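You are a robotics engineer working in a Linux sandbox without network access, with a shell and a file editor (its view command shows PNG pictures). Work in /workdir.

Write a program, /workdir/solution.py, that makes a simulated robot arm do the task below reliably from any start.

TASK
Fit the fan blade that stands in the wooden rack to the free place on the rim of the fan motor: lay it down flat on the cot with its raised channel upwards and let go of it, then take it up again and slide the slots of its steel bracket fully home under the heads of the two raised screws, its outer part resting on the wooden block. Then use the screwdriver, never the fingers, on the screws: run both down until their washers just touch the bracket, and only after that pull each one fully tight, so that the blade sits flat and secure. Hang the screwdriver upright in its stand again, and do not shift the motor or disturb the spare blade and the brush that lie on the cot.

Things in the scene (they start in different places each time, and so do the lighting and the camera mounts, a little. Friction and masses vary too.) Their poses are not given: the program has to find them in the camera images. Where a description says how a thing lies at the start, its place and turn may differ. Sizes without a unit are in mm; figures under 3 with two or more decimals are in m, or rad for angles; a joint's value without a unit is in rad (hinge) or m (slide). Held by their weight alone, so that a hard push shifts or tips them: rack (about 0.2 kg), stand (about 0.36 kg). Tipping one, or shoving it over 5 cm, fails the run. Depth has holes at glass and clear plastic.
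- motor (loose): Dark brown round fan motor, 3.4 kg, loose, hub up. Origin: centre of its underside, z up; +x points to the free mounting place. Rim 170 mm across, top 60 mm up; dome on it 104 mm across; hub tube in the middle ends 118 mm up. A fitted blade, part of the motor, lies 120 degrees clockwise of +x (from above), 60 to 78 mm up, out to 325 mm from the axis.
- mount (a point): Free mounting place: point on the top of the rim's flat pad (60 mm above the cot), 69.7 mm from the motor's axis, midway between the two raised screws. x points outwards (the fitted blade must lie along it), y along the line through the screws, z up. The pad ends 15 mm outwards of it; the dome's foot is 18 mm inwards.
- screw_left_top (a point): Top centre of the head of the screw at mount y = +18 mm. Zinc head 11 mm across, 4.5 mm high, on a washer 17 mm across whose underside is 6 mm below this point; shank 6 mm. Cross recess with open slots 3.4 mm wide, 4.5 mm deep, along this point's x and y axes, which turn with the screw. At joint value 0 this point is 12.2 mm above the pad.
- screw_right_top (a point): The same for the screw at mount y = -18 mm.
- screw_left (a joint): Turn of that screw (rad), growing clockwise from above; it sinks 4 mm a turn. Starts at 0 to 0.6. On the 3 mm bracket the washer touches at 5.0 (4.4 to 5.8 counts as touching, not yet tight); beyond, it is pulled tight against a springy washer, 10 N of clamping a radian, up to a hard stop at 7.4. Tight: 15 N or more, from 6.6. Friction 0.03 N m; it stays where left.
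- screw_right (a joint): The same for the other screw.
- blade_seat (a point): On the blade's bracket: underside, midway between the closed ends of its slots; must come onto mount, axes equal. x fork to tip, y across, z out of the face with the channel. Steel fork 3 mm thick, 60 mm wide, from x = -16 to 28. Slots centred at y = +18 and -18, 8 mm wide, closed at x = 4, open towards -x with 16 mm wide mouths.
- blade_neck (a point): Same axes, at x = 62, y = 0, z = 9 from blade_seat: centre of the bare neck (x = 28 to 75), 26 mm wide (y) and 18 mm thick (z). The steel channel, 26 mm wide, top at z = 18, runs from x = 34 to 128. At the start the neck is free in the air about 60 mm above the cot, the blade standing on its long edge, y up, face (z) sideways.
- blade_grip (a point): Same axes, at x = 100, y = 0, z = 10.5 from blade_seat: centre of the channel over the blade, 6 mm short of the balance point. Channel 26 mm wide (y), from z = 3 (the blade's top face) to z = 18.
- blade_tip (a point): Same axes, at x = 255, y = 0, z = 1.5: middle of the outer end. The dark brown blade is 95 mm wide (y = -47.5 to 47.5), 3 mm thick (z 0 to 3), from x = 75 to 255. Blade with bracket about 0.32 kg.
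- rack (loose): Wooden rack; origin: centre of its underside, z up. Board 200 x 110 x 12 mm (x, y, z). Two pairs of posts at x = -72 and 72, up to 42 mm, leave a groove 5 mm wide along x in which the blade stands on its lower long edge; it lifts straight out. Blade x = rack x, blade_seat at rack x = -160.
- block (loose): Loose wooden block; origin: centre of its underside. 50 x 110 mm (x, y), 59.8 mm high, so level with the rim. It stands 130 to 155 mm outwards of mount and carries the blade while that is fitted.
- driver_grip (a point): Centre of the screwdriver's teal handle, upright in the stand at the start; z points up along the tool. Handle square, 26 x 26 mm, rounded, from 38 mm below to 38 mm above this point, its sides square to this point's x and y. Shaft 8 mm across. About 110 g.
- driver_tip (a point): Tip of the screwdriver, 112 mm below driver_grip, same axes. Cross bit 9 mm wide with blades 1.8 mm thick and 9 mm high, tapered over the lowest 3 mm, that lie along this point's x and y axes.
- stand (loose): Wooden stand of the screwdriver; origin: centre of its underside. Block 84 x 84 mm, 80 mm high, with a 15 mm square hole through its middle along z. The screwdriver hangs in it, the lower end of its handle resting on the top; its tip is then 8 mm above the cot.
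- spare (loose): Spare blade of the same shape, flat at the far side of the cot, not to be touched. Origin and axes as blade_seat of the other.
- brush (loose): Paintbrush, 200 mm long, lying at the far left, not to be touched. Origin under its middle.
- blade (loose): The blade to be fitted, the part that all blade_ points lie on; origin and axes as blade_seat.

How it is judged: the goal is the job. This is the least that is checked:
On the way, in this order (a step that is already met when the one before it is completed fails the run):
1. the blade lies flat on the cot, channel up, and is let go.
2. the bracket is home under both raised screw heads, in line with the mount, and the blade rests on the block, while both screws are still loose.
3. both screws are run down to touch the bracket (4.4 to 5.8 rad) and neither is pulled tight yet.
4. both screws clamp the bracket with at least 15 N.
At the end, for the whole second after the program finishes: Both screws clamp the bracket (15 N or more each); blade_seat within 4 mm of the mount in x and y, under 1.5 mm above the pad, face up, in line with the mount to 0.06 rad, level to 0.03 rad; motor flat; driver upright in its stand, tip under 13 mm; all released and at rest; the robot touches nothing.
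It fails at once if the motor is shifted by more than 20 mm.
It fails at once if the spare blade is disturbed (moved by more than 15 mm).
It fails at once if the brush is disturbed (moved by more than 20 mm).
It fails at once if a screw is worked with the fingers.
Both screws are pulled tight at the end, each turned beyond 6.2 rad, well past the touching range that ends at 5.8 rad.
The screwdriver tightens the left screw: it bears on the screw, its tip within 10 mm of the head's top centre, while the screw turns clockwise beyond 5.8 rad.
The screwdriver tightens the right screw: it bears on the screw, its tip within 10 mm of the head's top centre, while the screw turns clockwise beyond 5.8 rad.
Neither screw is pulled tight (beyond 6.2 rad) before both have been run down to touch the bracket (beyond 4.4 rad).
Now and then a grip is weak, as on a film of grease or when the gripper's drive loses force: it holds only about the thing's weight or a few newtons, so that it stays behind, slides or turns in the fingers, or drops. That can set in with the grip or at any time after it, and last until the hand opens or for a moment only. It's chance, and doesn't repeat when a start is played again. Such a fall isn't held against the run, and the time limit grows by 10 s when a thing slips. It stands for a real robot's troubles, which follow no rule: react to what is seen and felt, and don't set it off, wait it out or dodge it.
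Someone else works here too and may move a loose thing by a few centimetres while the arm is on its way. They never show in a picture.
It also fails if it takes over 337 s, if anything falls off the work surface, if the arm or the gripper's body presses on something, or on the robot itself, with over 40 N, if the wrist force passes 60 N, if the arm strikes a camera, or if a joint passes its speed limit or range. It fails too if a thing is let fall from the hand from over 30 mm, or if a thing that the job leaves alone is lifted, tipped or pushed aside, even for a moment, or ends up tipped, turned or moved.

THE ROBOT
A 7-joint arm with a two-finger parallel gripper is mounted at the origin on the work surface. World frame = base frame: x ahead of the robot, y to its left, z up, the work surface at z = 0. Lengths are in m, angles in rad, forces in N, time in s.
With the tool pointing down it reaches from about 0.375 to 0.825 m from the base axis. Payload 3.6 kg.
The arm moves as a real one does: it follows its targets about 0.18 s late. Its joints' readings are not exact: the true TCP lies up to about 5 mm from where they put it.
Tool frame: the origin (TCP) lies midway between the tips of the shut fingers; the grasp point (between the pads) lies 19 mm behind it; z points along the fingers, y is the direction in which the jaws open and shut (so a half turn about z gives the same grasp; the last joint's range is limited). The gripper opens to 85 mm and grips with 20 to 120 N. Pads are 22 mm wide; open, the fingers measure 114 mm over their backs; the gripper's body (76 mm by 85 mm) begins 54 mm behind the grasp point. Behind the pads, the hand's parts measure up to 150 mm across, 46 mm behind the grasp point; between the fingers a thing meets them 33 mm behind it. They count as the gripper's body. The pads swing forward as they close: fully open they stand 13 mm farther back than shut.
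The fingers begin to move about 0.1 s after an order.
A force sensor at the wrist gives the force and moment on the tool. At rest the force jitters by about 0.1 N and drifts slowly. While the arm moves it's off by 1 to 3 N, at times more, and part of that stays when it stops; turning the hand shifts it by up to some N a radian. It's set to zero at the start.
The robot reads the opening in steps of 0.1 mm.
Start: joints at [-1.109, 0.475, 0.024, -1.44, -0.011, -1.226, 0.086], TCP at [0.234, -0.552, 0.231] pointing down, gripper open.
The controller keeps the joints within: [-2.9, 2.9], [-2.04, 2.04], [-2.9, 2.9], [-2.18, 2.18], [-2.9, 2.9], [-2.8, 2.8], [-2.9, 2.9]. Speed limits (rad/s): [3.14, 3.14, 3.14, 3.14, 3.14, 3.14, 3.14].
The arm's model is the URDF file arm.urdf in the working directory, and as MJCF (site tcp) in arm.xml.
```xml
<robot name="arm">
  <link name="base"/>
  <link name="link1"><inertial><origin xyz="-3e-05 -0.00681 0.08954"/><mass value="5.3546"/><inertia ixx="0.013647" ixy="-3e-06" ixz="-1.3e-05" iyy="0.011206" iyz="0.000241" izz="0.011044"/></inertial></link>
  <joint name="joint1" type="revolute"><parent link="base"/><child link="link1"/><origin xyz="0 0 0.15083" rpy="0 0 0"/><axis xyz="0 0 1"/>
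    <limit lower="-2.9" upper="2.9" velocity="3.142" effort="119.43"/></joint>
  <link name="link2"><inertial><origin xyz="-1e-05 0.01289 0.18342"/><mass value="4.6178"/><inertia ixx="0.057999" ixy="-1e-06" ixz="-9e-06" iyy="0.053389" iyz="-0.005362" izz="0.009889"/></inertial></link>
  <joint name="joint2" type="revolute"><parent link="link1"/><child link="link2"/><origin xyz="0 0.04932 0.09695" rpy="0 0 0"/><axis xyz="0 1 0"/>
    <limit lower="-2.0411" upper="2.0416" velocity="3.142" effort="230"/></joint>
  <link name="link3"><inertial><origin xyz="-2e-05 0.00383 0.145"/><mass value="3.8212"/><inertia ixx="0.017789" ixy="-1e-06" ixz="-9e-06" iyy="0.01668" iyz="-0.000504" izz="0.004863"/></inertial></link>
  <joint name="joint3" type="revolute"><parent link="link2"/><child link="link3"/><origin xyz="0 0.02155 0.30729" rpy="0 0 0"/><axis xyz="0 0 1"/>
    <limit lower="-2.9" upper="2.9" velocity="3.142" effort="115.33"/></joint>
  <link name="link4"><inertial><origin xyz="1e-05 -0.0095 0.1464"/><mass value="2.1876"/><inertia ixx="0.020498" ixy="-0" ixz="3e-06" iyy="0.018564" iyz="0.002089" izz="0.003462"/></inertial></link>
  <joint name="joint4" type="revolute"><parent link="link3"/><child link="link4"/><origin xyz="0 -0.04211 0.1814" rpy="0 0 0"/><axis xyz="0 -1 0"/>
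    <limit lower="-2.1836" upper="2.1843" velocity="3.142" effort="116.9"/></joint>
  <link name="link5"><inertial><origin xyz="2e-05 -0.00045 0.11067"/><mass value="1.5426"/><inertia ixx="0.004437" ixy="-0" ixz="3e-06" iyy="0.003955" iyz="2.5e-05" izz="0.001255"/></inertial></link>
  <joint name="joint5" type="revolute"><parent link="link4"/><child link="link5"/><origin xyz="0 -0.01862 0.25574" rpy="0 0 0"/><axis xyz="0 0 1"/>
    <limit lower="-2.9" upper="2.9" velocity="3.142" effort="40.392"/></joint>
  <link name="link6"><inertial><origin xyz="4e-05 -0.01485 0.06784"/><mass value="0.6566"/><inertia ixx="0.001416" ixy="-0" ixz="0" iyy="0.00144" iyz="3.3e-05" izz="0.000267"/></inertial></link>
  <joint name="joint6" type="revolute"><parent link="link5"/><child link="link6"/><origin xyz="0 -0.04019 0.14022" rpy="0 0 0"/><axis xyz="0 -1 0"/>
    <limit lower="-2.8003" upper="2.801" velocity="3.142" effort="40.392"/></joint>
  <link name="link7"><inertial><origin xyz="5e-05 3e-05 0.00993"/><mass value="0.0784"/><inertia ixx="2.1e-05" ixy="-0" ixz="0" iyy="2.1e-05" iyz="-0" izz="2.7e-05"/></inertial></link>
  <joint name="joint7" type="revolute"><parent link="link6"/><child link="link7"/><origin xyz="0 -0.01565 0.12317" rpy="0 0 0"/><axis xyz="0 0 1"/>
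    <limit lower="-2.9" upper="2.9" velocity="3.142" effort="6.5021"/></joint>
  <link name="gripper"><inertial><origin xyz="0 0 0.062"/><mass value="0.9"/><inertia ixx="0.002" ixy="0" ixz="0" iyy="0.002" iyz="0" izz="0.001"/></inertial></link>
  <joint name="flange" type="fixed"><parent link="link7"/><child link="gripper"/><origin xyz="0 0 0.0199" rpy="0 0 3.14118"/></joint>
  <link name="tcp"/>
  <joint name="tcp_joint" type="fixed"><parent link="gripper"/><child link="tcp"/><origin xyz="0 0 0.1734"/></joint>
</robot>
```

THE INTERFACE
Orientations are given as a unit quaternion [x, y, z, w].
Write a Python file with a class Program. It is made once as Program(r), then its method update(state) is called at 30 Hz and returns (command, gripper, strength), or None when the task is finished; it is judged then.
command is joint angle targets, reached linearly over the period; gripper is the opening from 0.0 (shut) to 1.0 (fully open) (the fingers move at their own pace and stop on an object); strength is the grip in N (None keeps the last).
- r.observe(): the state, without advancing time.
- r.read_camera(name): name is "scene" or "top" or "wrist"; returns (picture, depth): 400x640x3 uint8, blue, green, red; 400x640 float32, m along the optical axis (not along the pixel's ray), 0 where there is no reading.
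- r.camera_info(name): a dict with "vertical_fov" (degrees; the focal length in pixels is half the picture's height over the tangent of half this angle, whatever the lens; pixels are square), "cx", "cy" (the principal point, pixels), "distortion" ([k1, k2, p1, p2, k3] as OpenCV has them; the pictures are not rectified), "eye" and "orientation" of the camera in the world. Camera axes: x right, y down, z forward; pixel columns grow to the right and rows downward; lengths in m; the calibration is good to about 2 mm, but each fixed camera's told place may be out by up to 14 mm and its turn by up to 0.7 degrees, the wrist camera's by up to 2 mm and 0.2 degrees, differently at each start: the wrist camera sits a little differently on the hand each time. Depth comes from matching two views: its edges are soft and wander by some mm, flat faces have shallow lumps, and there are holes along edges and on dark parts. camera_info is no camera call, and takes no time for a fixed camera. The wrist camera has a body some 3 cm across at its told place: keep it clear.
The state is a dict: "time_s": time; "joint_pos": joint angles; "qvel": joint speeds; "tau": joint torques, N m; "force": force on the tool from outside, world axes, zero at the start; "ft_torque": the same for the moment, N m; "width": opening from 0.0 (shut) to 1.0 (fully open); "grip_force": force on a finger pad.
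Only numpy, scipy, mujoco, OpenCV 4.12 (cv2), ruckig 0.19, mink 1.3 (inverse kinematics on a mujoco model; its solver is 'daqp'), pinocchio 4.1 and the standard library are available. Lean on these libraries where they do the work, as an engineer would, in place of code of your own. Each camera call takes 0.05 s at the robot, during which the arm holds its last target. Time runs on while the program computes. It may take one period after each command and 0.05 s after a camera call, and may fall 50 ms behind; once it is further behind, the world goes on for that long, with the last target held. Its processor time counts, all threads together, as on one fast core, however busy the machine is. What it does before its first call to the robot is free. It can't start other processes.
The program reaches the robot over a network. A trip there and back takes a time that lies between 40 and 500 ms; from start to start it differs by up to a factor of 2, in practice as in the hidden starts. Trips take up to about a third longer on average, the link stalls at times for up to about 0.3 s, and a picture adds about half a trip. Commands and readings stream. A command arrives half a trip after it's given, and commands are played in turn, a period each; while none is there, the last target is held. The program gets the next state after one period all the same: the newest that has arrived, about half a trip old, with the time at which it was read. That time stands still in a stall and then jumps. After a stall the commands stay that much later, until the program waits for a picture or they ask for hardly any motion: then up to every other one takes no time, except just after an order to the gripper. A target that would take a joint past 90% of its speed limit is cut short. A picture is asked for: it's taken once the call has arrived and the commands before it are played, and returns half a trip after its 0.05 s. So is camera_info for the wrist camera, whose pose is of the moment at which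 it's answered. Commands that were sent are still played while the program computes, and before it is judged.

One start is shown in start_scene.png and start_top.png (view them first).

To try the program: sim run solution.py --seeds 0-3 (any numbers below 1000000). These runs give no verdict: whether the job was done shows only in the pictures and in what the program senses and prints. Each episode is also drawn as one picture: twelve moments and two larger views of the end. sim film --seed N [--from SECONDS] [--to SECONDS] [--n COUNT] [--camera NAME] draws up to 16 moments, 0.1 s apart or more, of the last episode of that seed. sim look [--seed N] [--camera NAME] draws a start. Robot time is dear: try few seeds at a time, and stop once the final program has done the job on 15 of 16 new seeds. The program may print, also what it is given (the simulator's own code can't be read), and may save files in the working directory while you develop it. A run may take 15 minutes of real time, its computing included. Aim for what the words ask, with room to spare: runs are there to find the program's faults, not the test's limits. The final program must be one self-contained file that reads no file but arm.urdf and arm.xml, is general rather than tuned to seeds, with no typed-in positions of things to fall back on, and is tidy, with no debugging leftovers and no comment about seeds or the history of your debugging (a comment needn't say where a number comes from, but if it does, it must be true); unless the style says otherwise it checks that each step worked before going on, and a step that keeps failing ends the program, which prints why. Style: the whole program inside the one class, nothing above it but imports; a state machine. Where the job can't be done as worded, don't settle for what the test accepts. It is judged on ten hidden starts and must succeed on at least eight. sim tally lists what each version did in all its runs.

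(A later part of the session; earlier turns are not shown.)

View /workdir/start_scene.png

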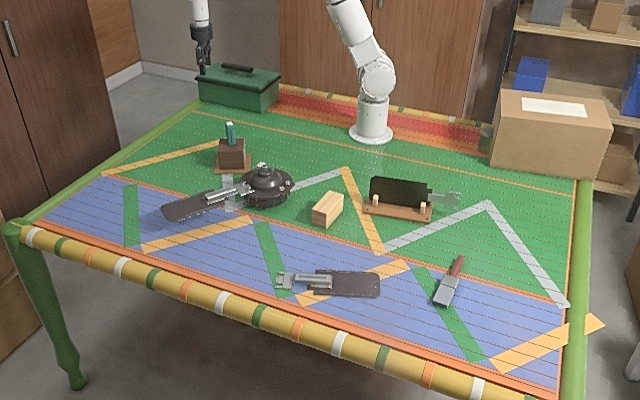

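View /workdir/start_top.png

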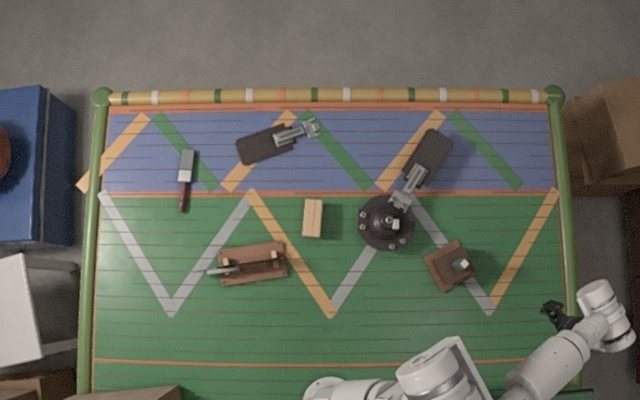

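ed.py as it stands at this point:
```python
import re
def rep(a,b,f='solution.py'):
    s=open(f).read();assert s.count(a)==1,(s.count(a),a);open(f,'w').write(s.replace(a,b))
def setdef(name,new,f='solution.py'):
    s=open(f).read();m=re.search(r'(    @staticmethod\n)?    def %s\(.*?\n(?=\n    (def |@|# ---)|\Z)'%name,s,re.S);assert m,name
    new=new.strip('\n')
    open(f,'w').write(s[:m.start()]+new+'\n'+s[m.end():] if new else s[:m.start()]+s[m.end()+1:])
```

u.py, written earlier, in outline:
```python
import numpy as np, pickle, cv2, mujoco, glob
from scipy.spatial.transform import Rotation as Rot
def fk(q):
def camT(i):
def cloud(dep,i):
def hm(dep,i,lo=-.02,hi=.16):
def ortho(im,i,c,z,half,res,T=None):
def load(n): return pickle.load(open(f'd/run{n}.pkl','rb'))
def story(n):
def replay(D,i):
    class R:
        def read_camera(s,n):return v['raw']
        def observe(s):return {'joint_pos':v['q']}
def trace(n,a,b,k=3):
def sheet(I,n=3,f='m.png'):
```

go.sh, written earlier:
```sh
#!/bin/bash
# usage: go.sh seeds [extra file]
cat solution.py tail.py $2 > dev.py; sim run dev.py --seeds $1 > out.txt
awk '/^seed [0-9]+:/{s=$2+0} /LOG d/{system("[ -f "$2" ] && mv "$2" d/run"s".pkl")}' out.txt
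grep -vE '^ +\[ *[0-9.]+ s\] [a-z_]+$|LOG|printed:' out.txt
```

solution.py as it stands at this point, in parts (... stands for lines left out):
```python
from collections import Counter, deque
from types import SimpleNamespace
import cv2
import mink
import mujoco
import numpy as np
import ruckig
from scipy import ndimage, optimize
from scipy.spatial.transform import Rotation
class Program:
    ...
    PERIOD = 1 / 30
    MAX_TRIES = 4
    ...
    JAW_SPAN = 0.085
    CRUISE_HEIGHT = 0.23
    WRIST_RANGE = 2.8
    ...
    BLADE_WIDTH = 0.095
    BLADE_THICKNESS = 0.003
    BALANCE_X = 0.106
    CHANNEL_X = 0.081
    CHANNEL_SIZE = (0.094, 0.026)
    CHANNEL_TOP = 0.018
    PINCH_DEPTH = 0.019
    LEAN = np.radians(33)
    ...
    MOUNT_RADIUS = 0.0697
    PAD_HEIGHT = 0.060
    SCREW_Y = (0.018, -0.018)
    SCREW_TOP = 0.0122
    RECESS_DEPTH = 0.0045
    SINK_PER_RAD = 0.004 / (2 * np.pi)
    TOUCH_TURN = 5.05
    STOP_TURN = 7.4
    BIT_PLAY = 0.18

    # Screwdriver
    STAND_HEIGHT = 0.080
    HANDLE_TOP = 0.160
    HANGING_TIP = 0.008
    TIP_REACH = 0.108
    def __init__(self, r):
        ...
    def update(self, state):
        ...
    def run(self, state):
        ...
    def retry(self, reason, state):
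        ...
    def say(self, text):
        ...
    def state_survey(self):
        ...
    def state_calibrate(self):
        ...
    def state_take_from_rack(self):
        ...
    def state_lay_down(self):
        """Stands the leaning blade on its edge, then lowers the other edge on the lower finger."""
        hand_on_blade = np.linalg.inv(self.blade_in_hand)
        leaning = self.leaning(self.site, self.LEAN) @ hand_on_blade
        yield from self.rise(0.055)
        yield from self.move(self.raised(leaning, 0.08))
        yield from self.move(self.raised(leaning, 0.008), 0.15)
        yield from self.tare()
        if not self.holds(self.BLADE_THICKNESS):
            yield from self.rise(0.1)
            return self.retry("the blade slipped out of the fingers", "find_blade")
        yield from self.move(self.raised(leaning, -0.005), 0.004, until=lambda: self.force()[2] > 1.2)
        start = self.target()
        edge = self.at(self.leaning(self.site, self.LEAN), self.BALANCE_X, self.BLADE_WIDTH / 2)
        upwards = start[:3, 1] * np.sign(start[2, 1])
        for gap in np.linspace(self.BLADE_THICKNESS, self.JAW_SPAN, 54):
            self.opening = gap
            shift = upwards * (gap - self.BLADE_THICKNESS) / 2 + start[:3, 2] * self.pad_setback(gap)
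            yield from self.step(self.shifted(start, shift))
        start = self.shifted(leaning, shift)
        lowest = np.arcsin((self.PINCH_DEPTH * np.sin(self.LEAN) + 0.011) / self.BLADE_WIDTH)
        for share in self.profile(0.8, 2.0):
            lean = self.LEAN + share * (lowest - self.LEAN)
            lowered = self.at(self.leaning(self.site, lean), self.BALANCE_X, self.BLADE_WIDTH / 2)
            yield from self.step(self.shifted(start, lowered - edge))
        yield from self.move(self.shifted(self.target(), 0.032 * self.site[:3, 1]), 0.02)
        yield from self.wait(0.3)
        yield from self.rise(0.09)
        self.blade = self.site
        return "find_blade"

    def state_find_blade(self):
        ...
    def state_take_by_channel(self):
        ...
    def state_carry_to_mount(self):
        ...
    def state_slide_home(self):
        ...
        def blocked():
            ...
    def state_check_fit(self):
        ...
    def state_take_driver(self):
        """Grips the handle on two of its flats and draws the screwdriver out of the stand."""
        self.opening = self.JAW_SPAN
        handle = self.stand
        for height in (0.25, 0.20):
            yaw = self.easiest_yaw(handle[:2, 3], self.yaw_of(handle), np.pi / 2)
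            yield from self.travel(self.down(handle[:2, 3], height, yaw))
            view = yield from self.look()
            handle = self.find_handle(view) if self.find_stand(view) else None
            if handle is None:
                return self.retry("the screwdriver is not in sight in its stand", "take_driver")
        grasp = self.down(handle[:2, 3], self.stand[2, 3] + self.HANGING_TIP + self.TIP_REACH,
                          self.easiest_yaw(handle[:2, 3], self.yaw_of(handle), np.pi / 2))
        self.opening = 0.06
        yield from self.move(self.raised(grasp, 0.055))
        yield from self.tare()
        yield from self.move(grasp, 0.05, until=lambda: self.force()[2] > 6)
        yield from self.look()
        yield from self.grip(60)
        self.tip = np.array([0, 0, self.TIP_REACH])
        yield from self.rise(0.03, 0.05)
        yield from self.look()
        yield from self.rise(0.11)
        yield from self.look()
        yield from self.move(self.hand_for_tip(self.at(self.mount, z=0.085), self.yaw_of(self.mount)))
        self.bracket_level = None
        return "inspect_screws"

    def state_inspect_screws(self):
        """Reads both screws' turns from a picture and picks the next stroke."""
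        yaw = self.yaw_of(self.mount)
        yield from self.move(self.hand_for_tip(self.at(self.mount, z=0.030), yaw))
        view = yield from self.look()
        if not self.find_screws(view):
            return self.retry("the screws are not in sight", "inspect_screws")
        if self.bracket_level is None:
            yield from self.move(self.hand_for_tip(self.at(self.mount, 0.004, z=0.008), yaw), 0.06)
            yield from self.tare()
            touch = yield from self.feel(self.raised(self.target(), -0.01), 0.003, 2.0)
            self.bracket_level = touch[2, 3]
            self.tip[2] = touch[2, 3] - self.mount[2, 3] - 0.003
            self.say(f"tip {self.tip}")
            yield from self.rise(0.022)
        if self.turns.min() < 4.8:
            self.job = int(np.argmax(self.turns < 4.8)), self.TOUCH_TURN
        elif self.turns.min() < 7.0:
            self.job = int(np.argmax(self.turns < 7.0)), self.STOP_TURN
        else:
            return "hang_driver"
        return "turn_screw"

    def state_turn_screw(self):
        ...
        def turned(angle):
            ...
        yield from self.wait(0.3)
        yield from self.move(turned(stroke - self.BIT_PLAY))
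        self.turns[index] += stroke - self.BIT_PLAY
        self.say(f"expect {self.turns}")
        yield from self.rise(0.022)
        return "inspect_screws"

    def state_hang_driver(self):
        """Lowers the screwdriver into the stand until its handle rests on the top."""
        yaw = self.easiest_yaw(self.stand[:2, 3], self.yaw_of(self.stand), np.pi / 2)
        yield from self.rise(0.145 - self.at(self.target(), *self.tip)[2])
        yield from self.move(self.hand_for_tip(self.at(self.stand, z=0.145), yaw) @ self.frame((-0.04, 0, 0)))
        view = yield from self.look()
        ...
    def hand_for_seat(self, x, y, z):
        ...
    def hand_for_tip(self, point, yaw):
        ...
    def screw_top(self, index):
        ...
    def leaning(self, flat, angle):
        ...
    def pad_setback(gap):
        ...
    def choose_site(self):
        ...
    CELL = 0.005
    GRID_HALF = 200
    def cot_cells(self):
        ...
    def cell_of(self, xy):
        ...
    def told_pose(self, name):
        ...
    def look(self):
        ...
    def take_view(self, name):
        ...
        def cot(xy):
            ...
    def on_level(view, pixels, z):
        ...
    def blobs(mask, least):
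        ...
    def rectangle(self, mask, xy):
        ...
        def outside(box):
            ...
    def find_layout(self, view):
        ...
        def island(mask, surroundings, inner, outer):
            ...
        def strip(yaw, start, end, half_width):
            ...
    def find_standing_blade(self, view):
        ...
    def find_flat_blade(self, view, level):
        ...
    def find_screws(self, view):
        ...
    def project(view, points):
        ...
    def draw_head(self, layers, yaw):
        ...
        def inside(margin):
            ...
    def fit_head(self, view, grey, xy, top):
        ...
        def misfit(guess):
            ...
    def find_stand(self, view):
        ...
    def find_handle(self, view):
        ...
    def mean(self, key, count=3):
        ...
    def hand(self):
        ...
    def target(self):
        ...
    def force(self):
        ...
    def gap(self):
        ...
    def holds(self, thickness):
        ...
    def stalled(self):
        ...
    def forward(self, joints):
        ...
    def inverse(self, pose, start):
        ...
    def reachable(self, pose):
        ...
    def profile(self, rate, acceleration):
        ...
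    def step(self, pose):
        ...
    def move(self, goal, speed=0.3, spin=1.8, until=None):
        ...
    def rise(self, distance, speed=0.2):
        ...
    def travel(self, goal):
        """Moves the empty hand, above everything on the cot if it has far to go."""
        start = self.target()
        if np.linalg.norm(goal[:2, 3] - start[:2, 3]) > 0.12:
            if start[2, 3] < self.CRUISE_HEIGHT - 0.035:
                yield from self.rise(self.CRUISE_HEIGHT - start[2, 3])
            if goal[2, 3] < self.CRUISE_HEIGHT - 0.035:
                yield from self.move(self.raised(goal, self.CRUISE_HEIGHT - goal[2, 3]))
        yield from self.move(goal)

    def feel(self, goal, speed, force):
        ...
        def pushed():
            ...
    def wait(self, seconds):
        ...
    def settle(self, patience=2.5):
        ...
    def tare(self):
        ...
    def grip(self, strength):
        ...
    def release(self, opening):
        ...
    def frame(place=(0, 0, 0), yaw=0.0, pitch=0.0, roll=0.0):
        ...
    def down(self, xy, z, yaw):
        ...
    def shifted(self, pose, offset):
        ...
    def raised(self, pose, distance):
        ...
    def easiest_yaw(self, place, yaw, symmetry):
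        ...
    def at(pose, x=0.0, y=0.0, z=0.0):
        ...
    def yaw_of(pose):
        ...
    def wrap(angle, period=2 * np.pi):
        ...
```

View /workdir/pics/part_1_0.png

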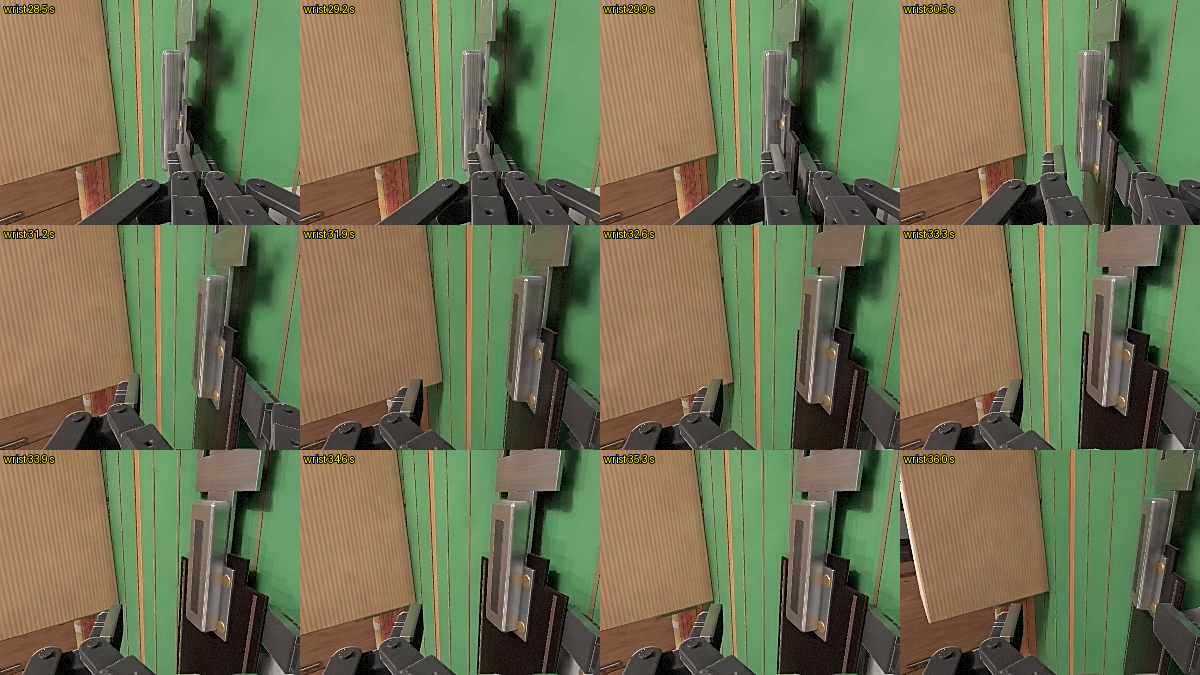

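```bash
cd /workdir; python3 - <<'E'
from ed import *
rep("BIT_PLAY = 0.18","BIT_PLAY = 0.32")
rep("""        yield from self.move(self.shifted(self.target(), 0.032 * self.site[:3, 1]), 0.02)
        yield from self.wait(0.3)
""","""        start = self.target()
        fingertip = self.frame(start[:3, 3] - upwards * self.JAW_SPAN / 2 - start[:3, 2] * self.pad_setback(self.JAW_SPAN),
                               self.yaw_of(self.site))
        for share in self.profile(0.6, 1.5):
            steeper = self.frame((0, 0.02 * share ** 2, -0.003 * share), roll=share * (np.radians(80) - self.LEAN))
            yield from self.step(fingertip @ steeper @ np.linalg.inv(fingertip) @ start)
""")
E
cat > x1.py <<'E'
P1=Program
class Program(P1):
    def state_turn_screw(self):
        index,goal=self.job
        if goal<6: return (yield from super().state_turn_screw())
        for idx,F,spin,amount in [(0,22,.5,3.1),(1,32,.5,3.1),(0,8,1.3,-1),(0,10,.5,3.1),(0,20,.3,0)]:
            if amount<0: amount=5.0-self.turns[idx]-.32
            if amount==0: amount=7.4-self.turns[idx]+.6
            top=self.screw_top(idx);bearing=np.arctan2(top[1],top[0]);cross=self.yaw_of(self.mount)-self.turns[idx]
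            ideal=bearing+amount/2;yaw=ideal+self.wrap(cross-ideal,np.pi/2);entry=self.hand_for_tip(top,yaw)
            yield from self.move(self.raised(entry,.015));yield from self.move(self.raised(entry,.002),.04);yield from self.tare()
            touch=yield from self.feel(self.raised(entry,-.008),.003,2.5)
            yield from self.wait(.6)
            for k in range(2):
                yield from self.rise(-max(F-self.force()[2],0)/7000,.006);yield from self.wait(.6)
            self.say(f'TRIAL {idx} {F} {amount} depth {entry[2,3]-touch[2,3]} F {self.force()}')
            seated=self.at(self.target(),*self.tip)
            turned=lambda a:self.hand_for_tip(seated-[0,0,a*.8*self.SINK_PER_RAD],yaw-a)
            z=self.mean('ft_torque')[2];pk=[0]
            def stop():
                t=self.mean('ft_torque')[2]-z;pk[0]=max(pk[0],t);return amount>0 and (t>.45 or t<pk[0]-.12)
            yield from self.move(turned(amount),spin=spin,until=stop)
            a=amount+self.wrap(yaw-self.yaw_of(self.target())-amount)
            yield from self.wait(.5);yield from self.move(turned(a-.4*np.sign(a)))
            self.turns[idx]=min(self.turns[idx]+a-.4*np.sign(a),7.0);self.say(f'END {a} peak {pk}')
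            yield from self.rise(.024)
            yield from self.move(self.hand_for_tip(self.at(self.mount,z=.03),self.yaw_of(self.mount)))
            v=yield from self.look();self.find_screws(v);self.say(f'{self.turns} {self.mount[:2,3]}')
        return 'hang_driver'
E
./go.sh 0 x1.py; python3 -c "
from u import *
S=load(0)['S'];T=[t for t,s in S if s[:3] in('TRI','END')]
print([s for t,s in S if 'site' in s or 'flat' in s])
for a,b in zip(T[::2],T[1::2]):trace(0,a,b,12);print()"
```

```text
seed 0: ran (218.22 s, 3.18 s of it while the program computed)
  peaks (forces smoothed over 0.04 s; joint_speed as a share of its limit): {'wrist_N': 34.21, 'joint_speed': 0.57}
    [ 68.7 s] seat [ 0.1364 -0.9841 -0.0912] -0.000
    [ 90.3 s] tip [0.     0.     0.1076]
    [ 96.2 s] depth 4.44 [-0.0476  0.0347  2.8387] stroke 4.957046039388191
    [101.5 s] expect [5.05   0.3861]
    [111.1 s] depth 4.60 [-0.0624  0.2162  2.8363] stroke 4.982783573197208
    [116.5 s] expect [5.0327 5.05  ]
    [128.2 s] TRIAL 0 22 3.1 depth 0.004406871466057061 F [-3.2419  0.6466 20.797 ]
    [134.8 s] END 2.5972938072068024 peak [np.float64(0.19344879473885712)]
    [138.1 s] [6.5874 5.0321] [ 0.5699 -0.0757]
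    [146.7 s] TRIAL 1 32 3.1 depth 0.004544145220994417 F [-5.0362  1.6552 29.6989]
    [153.1 s] END 2.497551537616172 peak [np.float64(0.18995931333679625)]
    [156.2 s] [6.5803 6.4362] [ 0.5677 -0.0754]
    [164.2 s] TRIAL 0 8 -1.9002662358687317 depth 0.0037942925499885316 F [-0.9548  0.3043  9.8867]
    [167.4 s] END -1.9002662351077884 peak [np.float64(0.006150545318051268)]
    [169.8 s] [5.0266 6.4339] [ 0.5677 -0.0754]
    [177.2 s] TRIAL 0 10 3.1 depth 0.004347039934862407 F [-1.9165  0.5457  9.7777]
    [183.4 s] END 2.4144329829273925 peak [np.float64(0.17372801004098443)]
    [186.6 s] [6.405  6.4437] [ 0.5654 -0.0748]
    [194.1 s] TRIAL 0 20 1.5949784796707704 depth 0.0038527846388057285 F [-3.3975  0.401  19.0559]
    [198.8 s] END 0.9866964142089998 peak [np.float64(0.23569262057891255)]
    [201.1 s] [6.4799 6.4484] [ 0.5644 -0.0746]
    [216.3 s] done: blade fitted, both screws tight, screwdriver in its stand
seed 0 drawn, picture: /workdir/pics/film_8_0.png
1 run
['     choose_site  [242.4999 645.9705  -3.0042] [-1.5944  0.      0.    ]', '     find_flat_blade True [233.9249 644.9356  -3.1217] [-1.5948  0.      0.    ]', '     find_flat_blade True [574.5974 -77.7263  56.6975] [1.1481 0.     0.    ]']
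128.34 [557.4 -69.3 165.2] [557.9 -69.2 167.9] q7 -0.842 -0.866 [-9.7 -6.1 20. ] [-0.06  1.19  0.09] 25.3 62
128.74 [557.4 -69.3 165.1] [558.  -69.2 167.9] q7 -0.646 -0.834 [-9.3 -6.3 19.7] [-0.12  1.12  0.08] 25.3 62
129.14 [557.4 -69.3 165. ] [558.3 -69.1 168. ] q7 -0.446 -0.657 [-8.7 -4.7 19.9] [-0.05  0.86  0.07] 25.3 62
129.54 [557.4 -69.3 164.9] [558.3 -68.9 168. ] q7 -0.247 -0.465 [-9.  -4.3 18.8] [-0.09  0.87  0.11] 25.3 62
129.94 [557.4 -69.3 164.8] [558.6 -68.6 167.9] q7 -0.047 -0.270 [-8.9 -3.4 19.1] [-0.03  1.05  0.12] 25.3 62
130.32 [557.4 -69.3 164.7] [558.6 -68.7 167.9] q7 0.152 -0.079 [-8.9 -2.5 19.4] [-0.12  1.05  0.13] 25.3 62
130.74 [557.4 -69.3 164.6] [558.5 -68.9 167.8] q7 0.352 0.129 [-8.2 -1.4 20. ] [-0.1   1.04  0.15] 25.3 62
131.14 [557.4 -69.3 164.5] [558.5 -69.  167.8] q7 0.551 0.328 [-7.7 -1.  20.6] [-0.05  1.1   0.18] 25.3 62
131.53 [557.4 -69.3 164.4] [558.4 -69.1 167.7] q7 0.751 0.523 [-6.4 -0.1 21.3] [-0.04  1.1   0.19] 25.3 62
131.93 [557.4 -69.3 164.3] [558.3 -69.2 167.7] q7 0.950 0.719 [-5.9 -0.1 20.6] [-0.01  1.19  0.16] 25.3 62
132.34 [557.4 -69.3 164.2] [558.2 -69.3 167.6] q7 1.150 0.926 [-5.1  0.2 21.8] [-0.01  1.24  0.23] 25.3 62
132.73 [557.4 -69.3 164.1] [558.1 -69.3 167.5] q7 1.349 1.121 [-4.1 -0.2 21.6] [-0.01  1.2   0.21] 25.3 62
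133.14 [557.4 -69.3 164. ] [558.1 -69.3 167.5] q7 1.549 1.325 [-3.3  0.4 23.8] [0.04 1.37 0.23] 25.3 63
133.53 [557.4 -69.3 163.9] [559.  -68.2 167.4] q7 1.732 1.522 [ 0.5  0.4 23.5] [0.32 0.32 0.01] 25.3 63
133.94 [557.4 -69.3 163.9] [559.6 -67.3 167.4] q7 1.732 1.705 [ 2.7  0.3 24.1] [ 0.29 -0.11  0.11] 25.3 63
134.32 [557.4 -69.3 163.9] [559.6 -67.3 167.4] q7 1.597 1.726 [ 2.9  0.  23.9] [ 0.3  -0.09  0.11] 25.3 63
134.73 [557.4 -69.3 164.1] [559.7 -67.3 167.4] q7 1.333 1.614 [ 2.1 -0.3 24.4] [ 0.31 -0.14  0.05] 25.3 63

146.93 [586.6 -82.5 163. ] [587.1 -82.1 167.5] q7 -0.859 -0.929 [-11.4  -5.3  28.8] [0.23 1.7  0.08] 25.3 64
147.32 [586.6 -82.5 162.9] [587.7 -82.5 167.5] q7 -0.659 -0.865 [-9.9 -5.4 28.3] [0.22 1.19 0.1 ] 25.3 64
147.72 [586.6 -82.5 162.8] [587.7 -82.3 167.5] q7 -0.460 -0.682 [-10.   -3.5  30.1] [0.38 1.33 0.11] 25.3 64
148.12 [586.6 -82.5 162.7] [587.7 -82.3 167.5] q7 -0.260 -0.487 [-10.9  -2.8  29.6] [0.35 1.4  0.11] 25.3 64
148.53 [586.6 -82.5 162.6] [587.7 -82.5 167.5] q7 -0.061 -0.283 [-9.9 -1.9 27.8] [0.34 1.3  0.11] 25.3 64
148.92 [586.6 -82.5 162.5] [587.7 -82.6 167.4] q7 0.139 -0.088 [-10.   -1.2  30.1] [0.46 1.36 0.15] 25.3 64
149.32 [586.6 -82.5 162.4] [587.7 -82.8 167.3] q7 0.338 0.111 [-9.6  0.5 29.9] [0.49 1.36 0.16] 25.3 64
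149.72 [586.6 -82.5 162.3] [587.7 -82.9 167.3] q7 0.538 0.315 [-8.8  1.2 29.5] [0.51 1.43 0.15] 25.3 64
150.12 [586.6 -82.5 162.2] [587.6 -83.  167.2] q7 0.737 0.514 [-7.2  2.  30.9] [0.61 1.39 0.2 ] 25.3 64
150.52 [586.6 -82.5 162.1] [587.6 -83.1 167.2] q7 0.937 0.709 [-7.2  2.1 31. ] [0.55 1.45 0.19] 25.3 64
150.92 [586.6 -82.5 162. ] [587.5 -83.1 167.1] q7 1.136 0.909 [-6.4  1.9 31.7] [0.47 1.61 0.16] 25.3 64
151.32 [586.6 -82.5 161.9] [587.4 -83.2 167.1] q7 1.336 1.108 [-4.9  1.4 31.3] [0.37 1.51 0.22] 25.3 65
151.71 [586.6 -82.5 161.8] [587.5 -83.2 167. ] q7 1.535 1.303 [-4.1  1.2 31.4] [0.29 1.39 0.24] 25.3 64
152.12 [586.6 -82.5 161.8] [588.9 -81.4 167. ] q7 1.568 1.511 [ 0.7  2.1 33.9] [0.91 0.22 0.07] 25.3 65
152.53 [586.6 -82.5 161.8] [588.9 -81.3 167. ] q7 1.513 1.562 [ 1.1  2.5 34.1] [0.9  0.23 0.08] 25.3 65
152.93 [586.6 -82.5 161.9] [588.9 -81.4 167. ] q7 1.190 1.511 [ 1.1  2.7 34. ] [0.88 0.21 0.05] 25.3 65

164.28 [550.9 -68.7 167.1] [551.1 -68.9 168.1] q7 0.630 0.635 [-3.8  0.4  8.9] [0.1  0.41 0.02] 25.3 61
164.69 [550.9 -68.7 167.2] [551.1 -68.9 168.1] q7 0.284 0.624 [-3.9  0.3  8.6] [0.11 0.37 0.02] 25.3 61
165.08 [550.9 -68.7 167.5] [551.7 -68.9 168.1] q7 -0.230 0.323 [-3.5 -0.8  8.4] [ 0.05  0.11 -0.03] 25.3 61
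165.49 [550.9 -68.7 167.8] [551.7 -68.5 168.2] q7 -0.744 -0.184 [-6.7 -2.5 10.4] [ 0.01  0.23 -0.06] 25.3 62
165.87 [550.9 -68.7 168. ] [551.6 -68.3 168.2] q7 -1.206 -0.665 [-6.2 -5.  11.6] [-0.06  0.25  0.  ] 25.3 62
166.29 [550.9 -68.7 168. ] [551.5 -68.  168.3] q7 -1.266 -1.161 [-6.9 -8.3 13.3] [-0.16  0.51  0.05] 25.3 62
166.69 [550.9 -68.7 168. ] [551.5 -68.  168.3] q7 -1.264 -1.263 [-6.9 -8.5 13.7] [-0.21  0.53  0.05] 25.3 62
167.09 [550.9 -68.7 167.9] [551.5 -68.  168.3] q7 -1.000 -1.260 [-6.7 -8.6 13.7] [-0.2   0.54  0.06] 25.3 62

177.32 [551.  -68.8 167.5] [551.3 -68.5 168.5] q7 -0.898 -0.922 [-8.3 -6.6  8.8] [-0.12  0.77  0.1 ] 25.3 62
177.72 [551.  -68.8 167.4] [551.4 -68.5 168.5] q7 -0.701 -0.893 [-8.  -6.7  8.8] [-0.16  0.72  0.09] 25.3 62
178.11 [551.  -68.8 167.3] [551.7 -68.6 168.5] q7 -0.502 -0.720 [-7.2 -5.3  8.3] [-0.12  0.43  0.09] 25.3 62
178.50 [551.  -68.8 167.2] [551.8 -68.4 168.5] q7 -0.302 -0.529 [-7.3 -5.4  8.2] [-0.16  0.48  0.12] 25.3 62
178.92 [551.  -68.8 167.1] [551.8 -68.5 168.5] q7 -0.103 -0.322 [-8.  -3.8  9.6] [-0.18  0.52  0.13] 25.3 62
179.32 [551.  -68.8 167. ] [551.8 -68.6 168.4] q7 0.097 -0.127 [-7.4 -3.   9.9] [-0.14  0.54  0.14] 25.3 62
179.71 [551.  -68.8 166.9] [551.9 -68.7 168.4] q7 0.296 0.053 [-6.7 -2.1  9.5] [-0.15  0.57  0.15] 25.3 62
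180.11 [551.  -68.8 166.8] [551.8 -68.8 168.3] q7 0.495 0.252 [-5.9 -1.5 10.5] [-0.14  0.57  0.12] 25.3 62
180.50 [551.  -68.8 166.7] [551.7 -68.9 168.2] q7 0.695 0.447 [-5.4 -1.2 11.3] [-0.13  0.51  0.18] 25.3 62
180.89 [551.  -68.8 166.6] [551.7 -69.1 168.2] q7 0.894 0.642 [-4.1 -0.5 10.3] [-0.08  0.58  0.19] 25.3 62
181.31 [551.  -68.8 166.5] [551.6 -69.1 168.1] q7 1.094 0.849 [-3.2  0.2 10.9] [-0.08  0.56  0.22] 25.3 62
181.72 [551.  -68.8 166.4] [551.5 -69.2 168.1] q7 1.293 1.053 [-2.8 -0.2 10.4] [-0.08  0.63  0.16] 25.3 62
182.12 [551.  -68.8 166.2] [551.7 -69.  168. ] q7 1.493 1.254 [-0.3  2.  10.8] [0.7  0.26 0.01] 25.3 62
182.51 [551.  -68.8 166.2] [552.6 -66.  168. ] q7 1.493 1.445 [ 1.8 -1.3 11.3] [-0.18 -0.    0.08] 25.3 62
182.91 [551.  -68.8 166.3] [552.5 -66.2 167.9] q7 1.388 1.487 [ 1.7 -0.5 12.2] [-0.04 -0.04  0.11] 25.3 62
183.31 [551.  -68.8 166.5] [552.6 -66.2 167.9] q7 1.098 1.400 [ 2.1 -0.2 12.4] [-0.01 -0.08  0.04] 25.3 62

194.06 [548.4 -68.7 165.3] [548.9 -68.4 167.7] q7 -1.141 -1.141 [-9.5 -7.6 18. ] [-0.1   1.16  0.11] 25.3 63
194.46 [548.4 -68.7 165.3] [548.9 -68.4 167.7] q7 -1.041 -1.140 [-9.5 -7.4 18. ] [-0.1   1.15  0.08] 25.3 63
194.86 [548.4 -68.7 165.2] [549.3 -68.5 167.7] q7 -0.921 -1.051 [-8.3 -7.  16.8] [-0.2   0.81  0.1 ] 25.3 63
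195.25 [548.4 -68.7 165.2] [549.3 -68.4 167.7] q7 -0.802 -0.936 [-8.6 -5.7 17.9] [0.12 0.89 0.11] 25.3 63
195.65 [548.4 -68.7 165.1] [549.3 -68.2 167.7] q7 -0.682 -0.818 [-9.8 -3.6 18.4] [0.55 1.09 0.12] 25.3 63
196.06 [548.4 -68.7 165.1] [549.3 -68.2 167.7] q7 -0.563 -0.697 [-9.3 -2.8 18.2] [0.62 1.04 0.2 ] 25.3 63
196.45 [548.4 -68.7 165. ] [549.3 -68.3 167.7] q7 -0.443 -0.581 [-9.1 -2.8 18.1] [0.48 0.94 0.25] 25.3 63
196.86 [548.4 -68.7 164.9] [549.4 -68.3 167.7] q7 -0.324 -0.459 [-9.  -2.  17.4] [0.51 0.9  0.31] 25.3 63
197.26 [548.4 -68.7 164.9] [549.5 -68.3 167.6] q7 -0.204 -0.340 [-9.4 -1.7 19.7] [0.4  0.92 0.32] 25.3 63
197.64 [548.4 -68.7 164.8] [550.  -67.5 167.6] q7 -0.155 -0.224 [-7.8  2.4 19.6] [1.61 0.62 0.08] 25.3 63
198.06 [548.4 -68.7 164.9] [550.  -67.5 167.6] q7 -0.166 -0.160 [-8.   3.  19.9] [1.6  0.72 0.06] 25.3 63
198.46 [548.4 -68.7 165. ] [550.  -67.5 167.6] q7 -0.477 -0.173 [-8.8  3.3 20.9] [1.69 0.79 0.07] 25.3 63
```

```bash
cd /workdir; cat >> u.py <<'E'
def plot(series,xr,yr,title='',w=900,h=330,gx=.25,gy=.05):
    im=np.full((h,w,3),255,np.uint8);X=lambda x:(x-xr[0])/(xr[1]-xr[0])*w;Y=lambda y:h-(y-yr[0])/(yr[1]-yr[0])*h
    for x in np.arange(np.ceil(xr[0]/gx)*gx,xr[1],gx):cv2.line(im,(int(X(x)),0),(int(X(x)),h),(220,)*3);cv2.putText(im,'%.2f'%x,(int(X(x)),h-4),0,.35,(0,0,0))
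    for y in np.arange(np.ceil(yr[0]/gy)*gy,yr[1],gy):cv2.line(im,(0,int(Y(y))),(w,int(Y(y))),(220,)*3);cv2.putText(im,'%.2f'%y,(0,int(Y(y))),0,.35,(0,0,0))
    for (x,y),c in zip(series,[(0,0,0),(0,0,255),(0,160,0),(255,0,0),(200,0,200),(0,160,200)]*4):cv2.polylines(im,[np.int32(np.c_[X(x),Y(y)])],0,c,1,cv2.LINE_AA)
    return cv2.putText(im,title,(50,18),0,.5,(0,0,0))
def strokes(n,a='TRI',b='END'):
    D=load(n);S=D['S'];L=D['L'];t=np.array([l[0]['time_s'] for l in L]);T=np.array([fk(l[0]['joint_pos']) for l in L]);W=np.array([np.r_[l[0]['force'],l[0]['ft_torque']] for l in L]);q7=np.array([l[0]['joint_pos'][6] for l in L])
    A=np.c_[T[:,:2,0],np.ones(len(t))];t0=[x for x,s in S if s=='inspect_screws'][0];k=(t>t0)&(T[:,2,3]>.18)&(T[:,2,3]<.2)&(T[:,1,3]>-.2);W=W-A@np.linalg.lstsq(A[k],W[k],rcond=None)[0];I=[]
    for (x,s),(y,_) in zip([x for x in S if x[1].strip().startswith(a)],[x for x in S if x[1].strip().startswith(b)]):
        k=(t>x)&(t<y);u=abs(q7[k]-q7[k][0]);I.append(plot([(u,W[k,5]),(u,W[k,0]/100),(u,W[k,1]/100),(u,W[k,2]/100),(u,(T[k,2,3]-T[k,2,3][0])*100)],(-.1,3.3),(-.15,.4),s[:40]))
    return I
E
python3 -c "
from u import *
I=strokes(0);V=load(0)['V'];z=lambda i,x,y:cv2.resize(V[i]['raw'][0][y-22:y+22,x-20:x+20],(300,330),interpolation=2)
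I.append(np.hstack([z(-3,360,205),z(16,326,187),z(17,326,187)]));sheet(I,2)"
```

View /workdir/m.png

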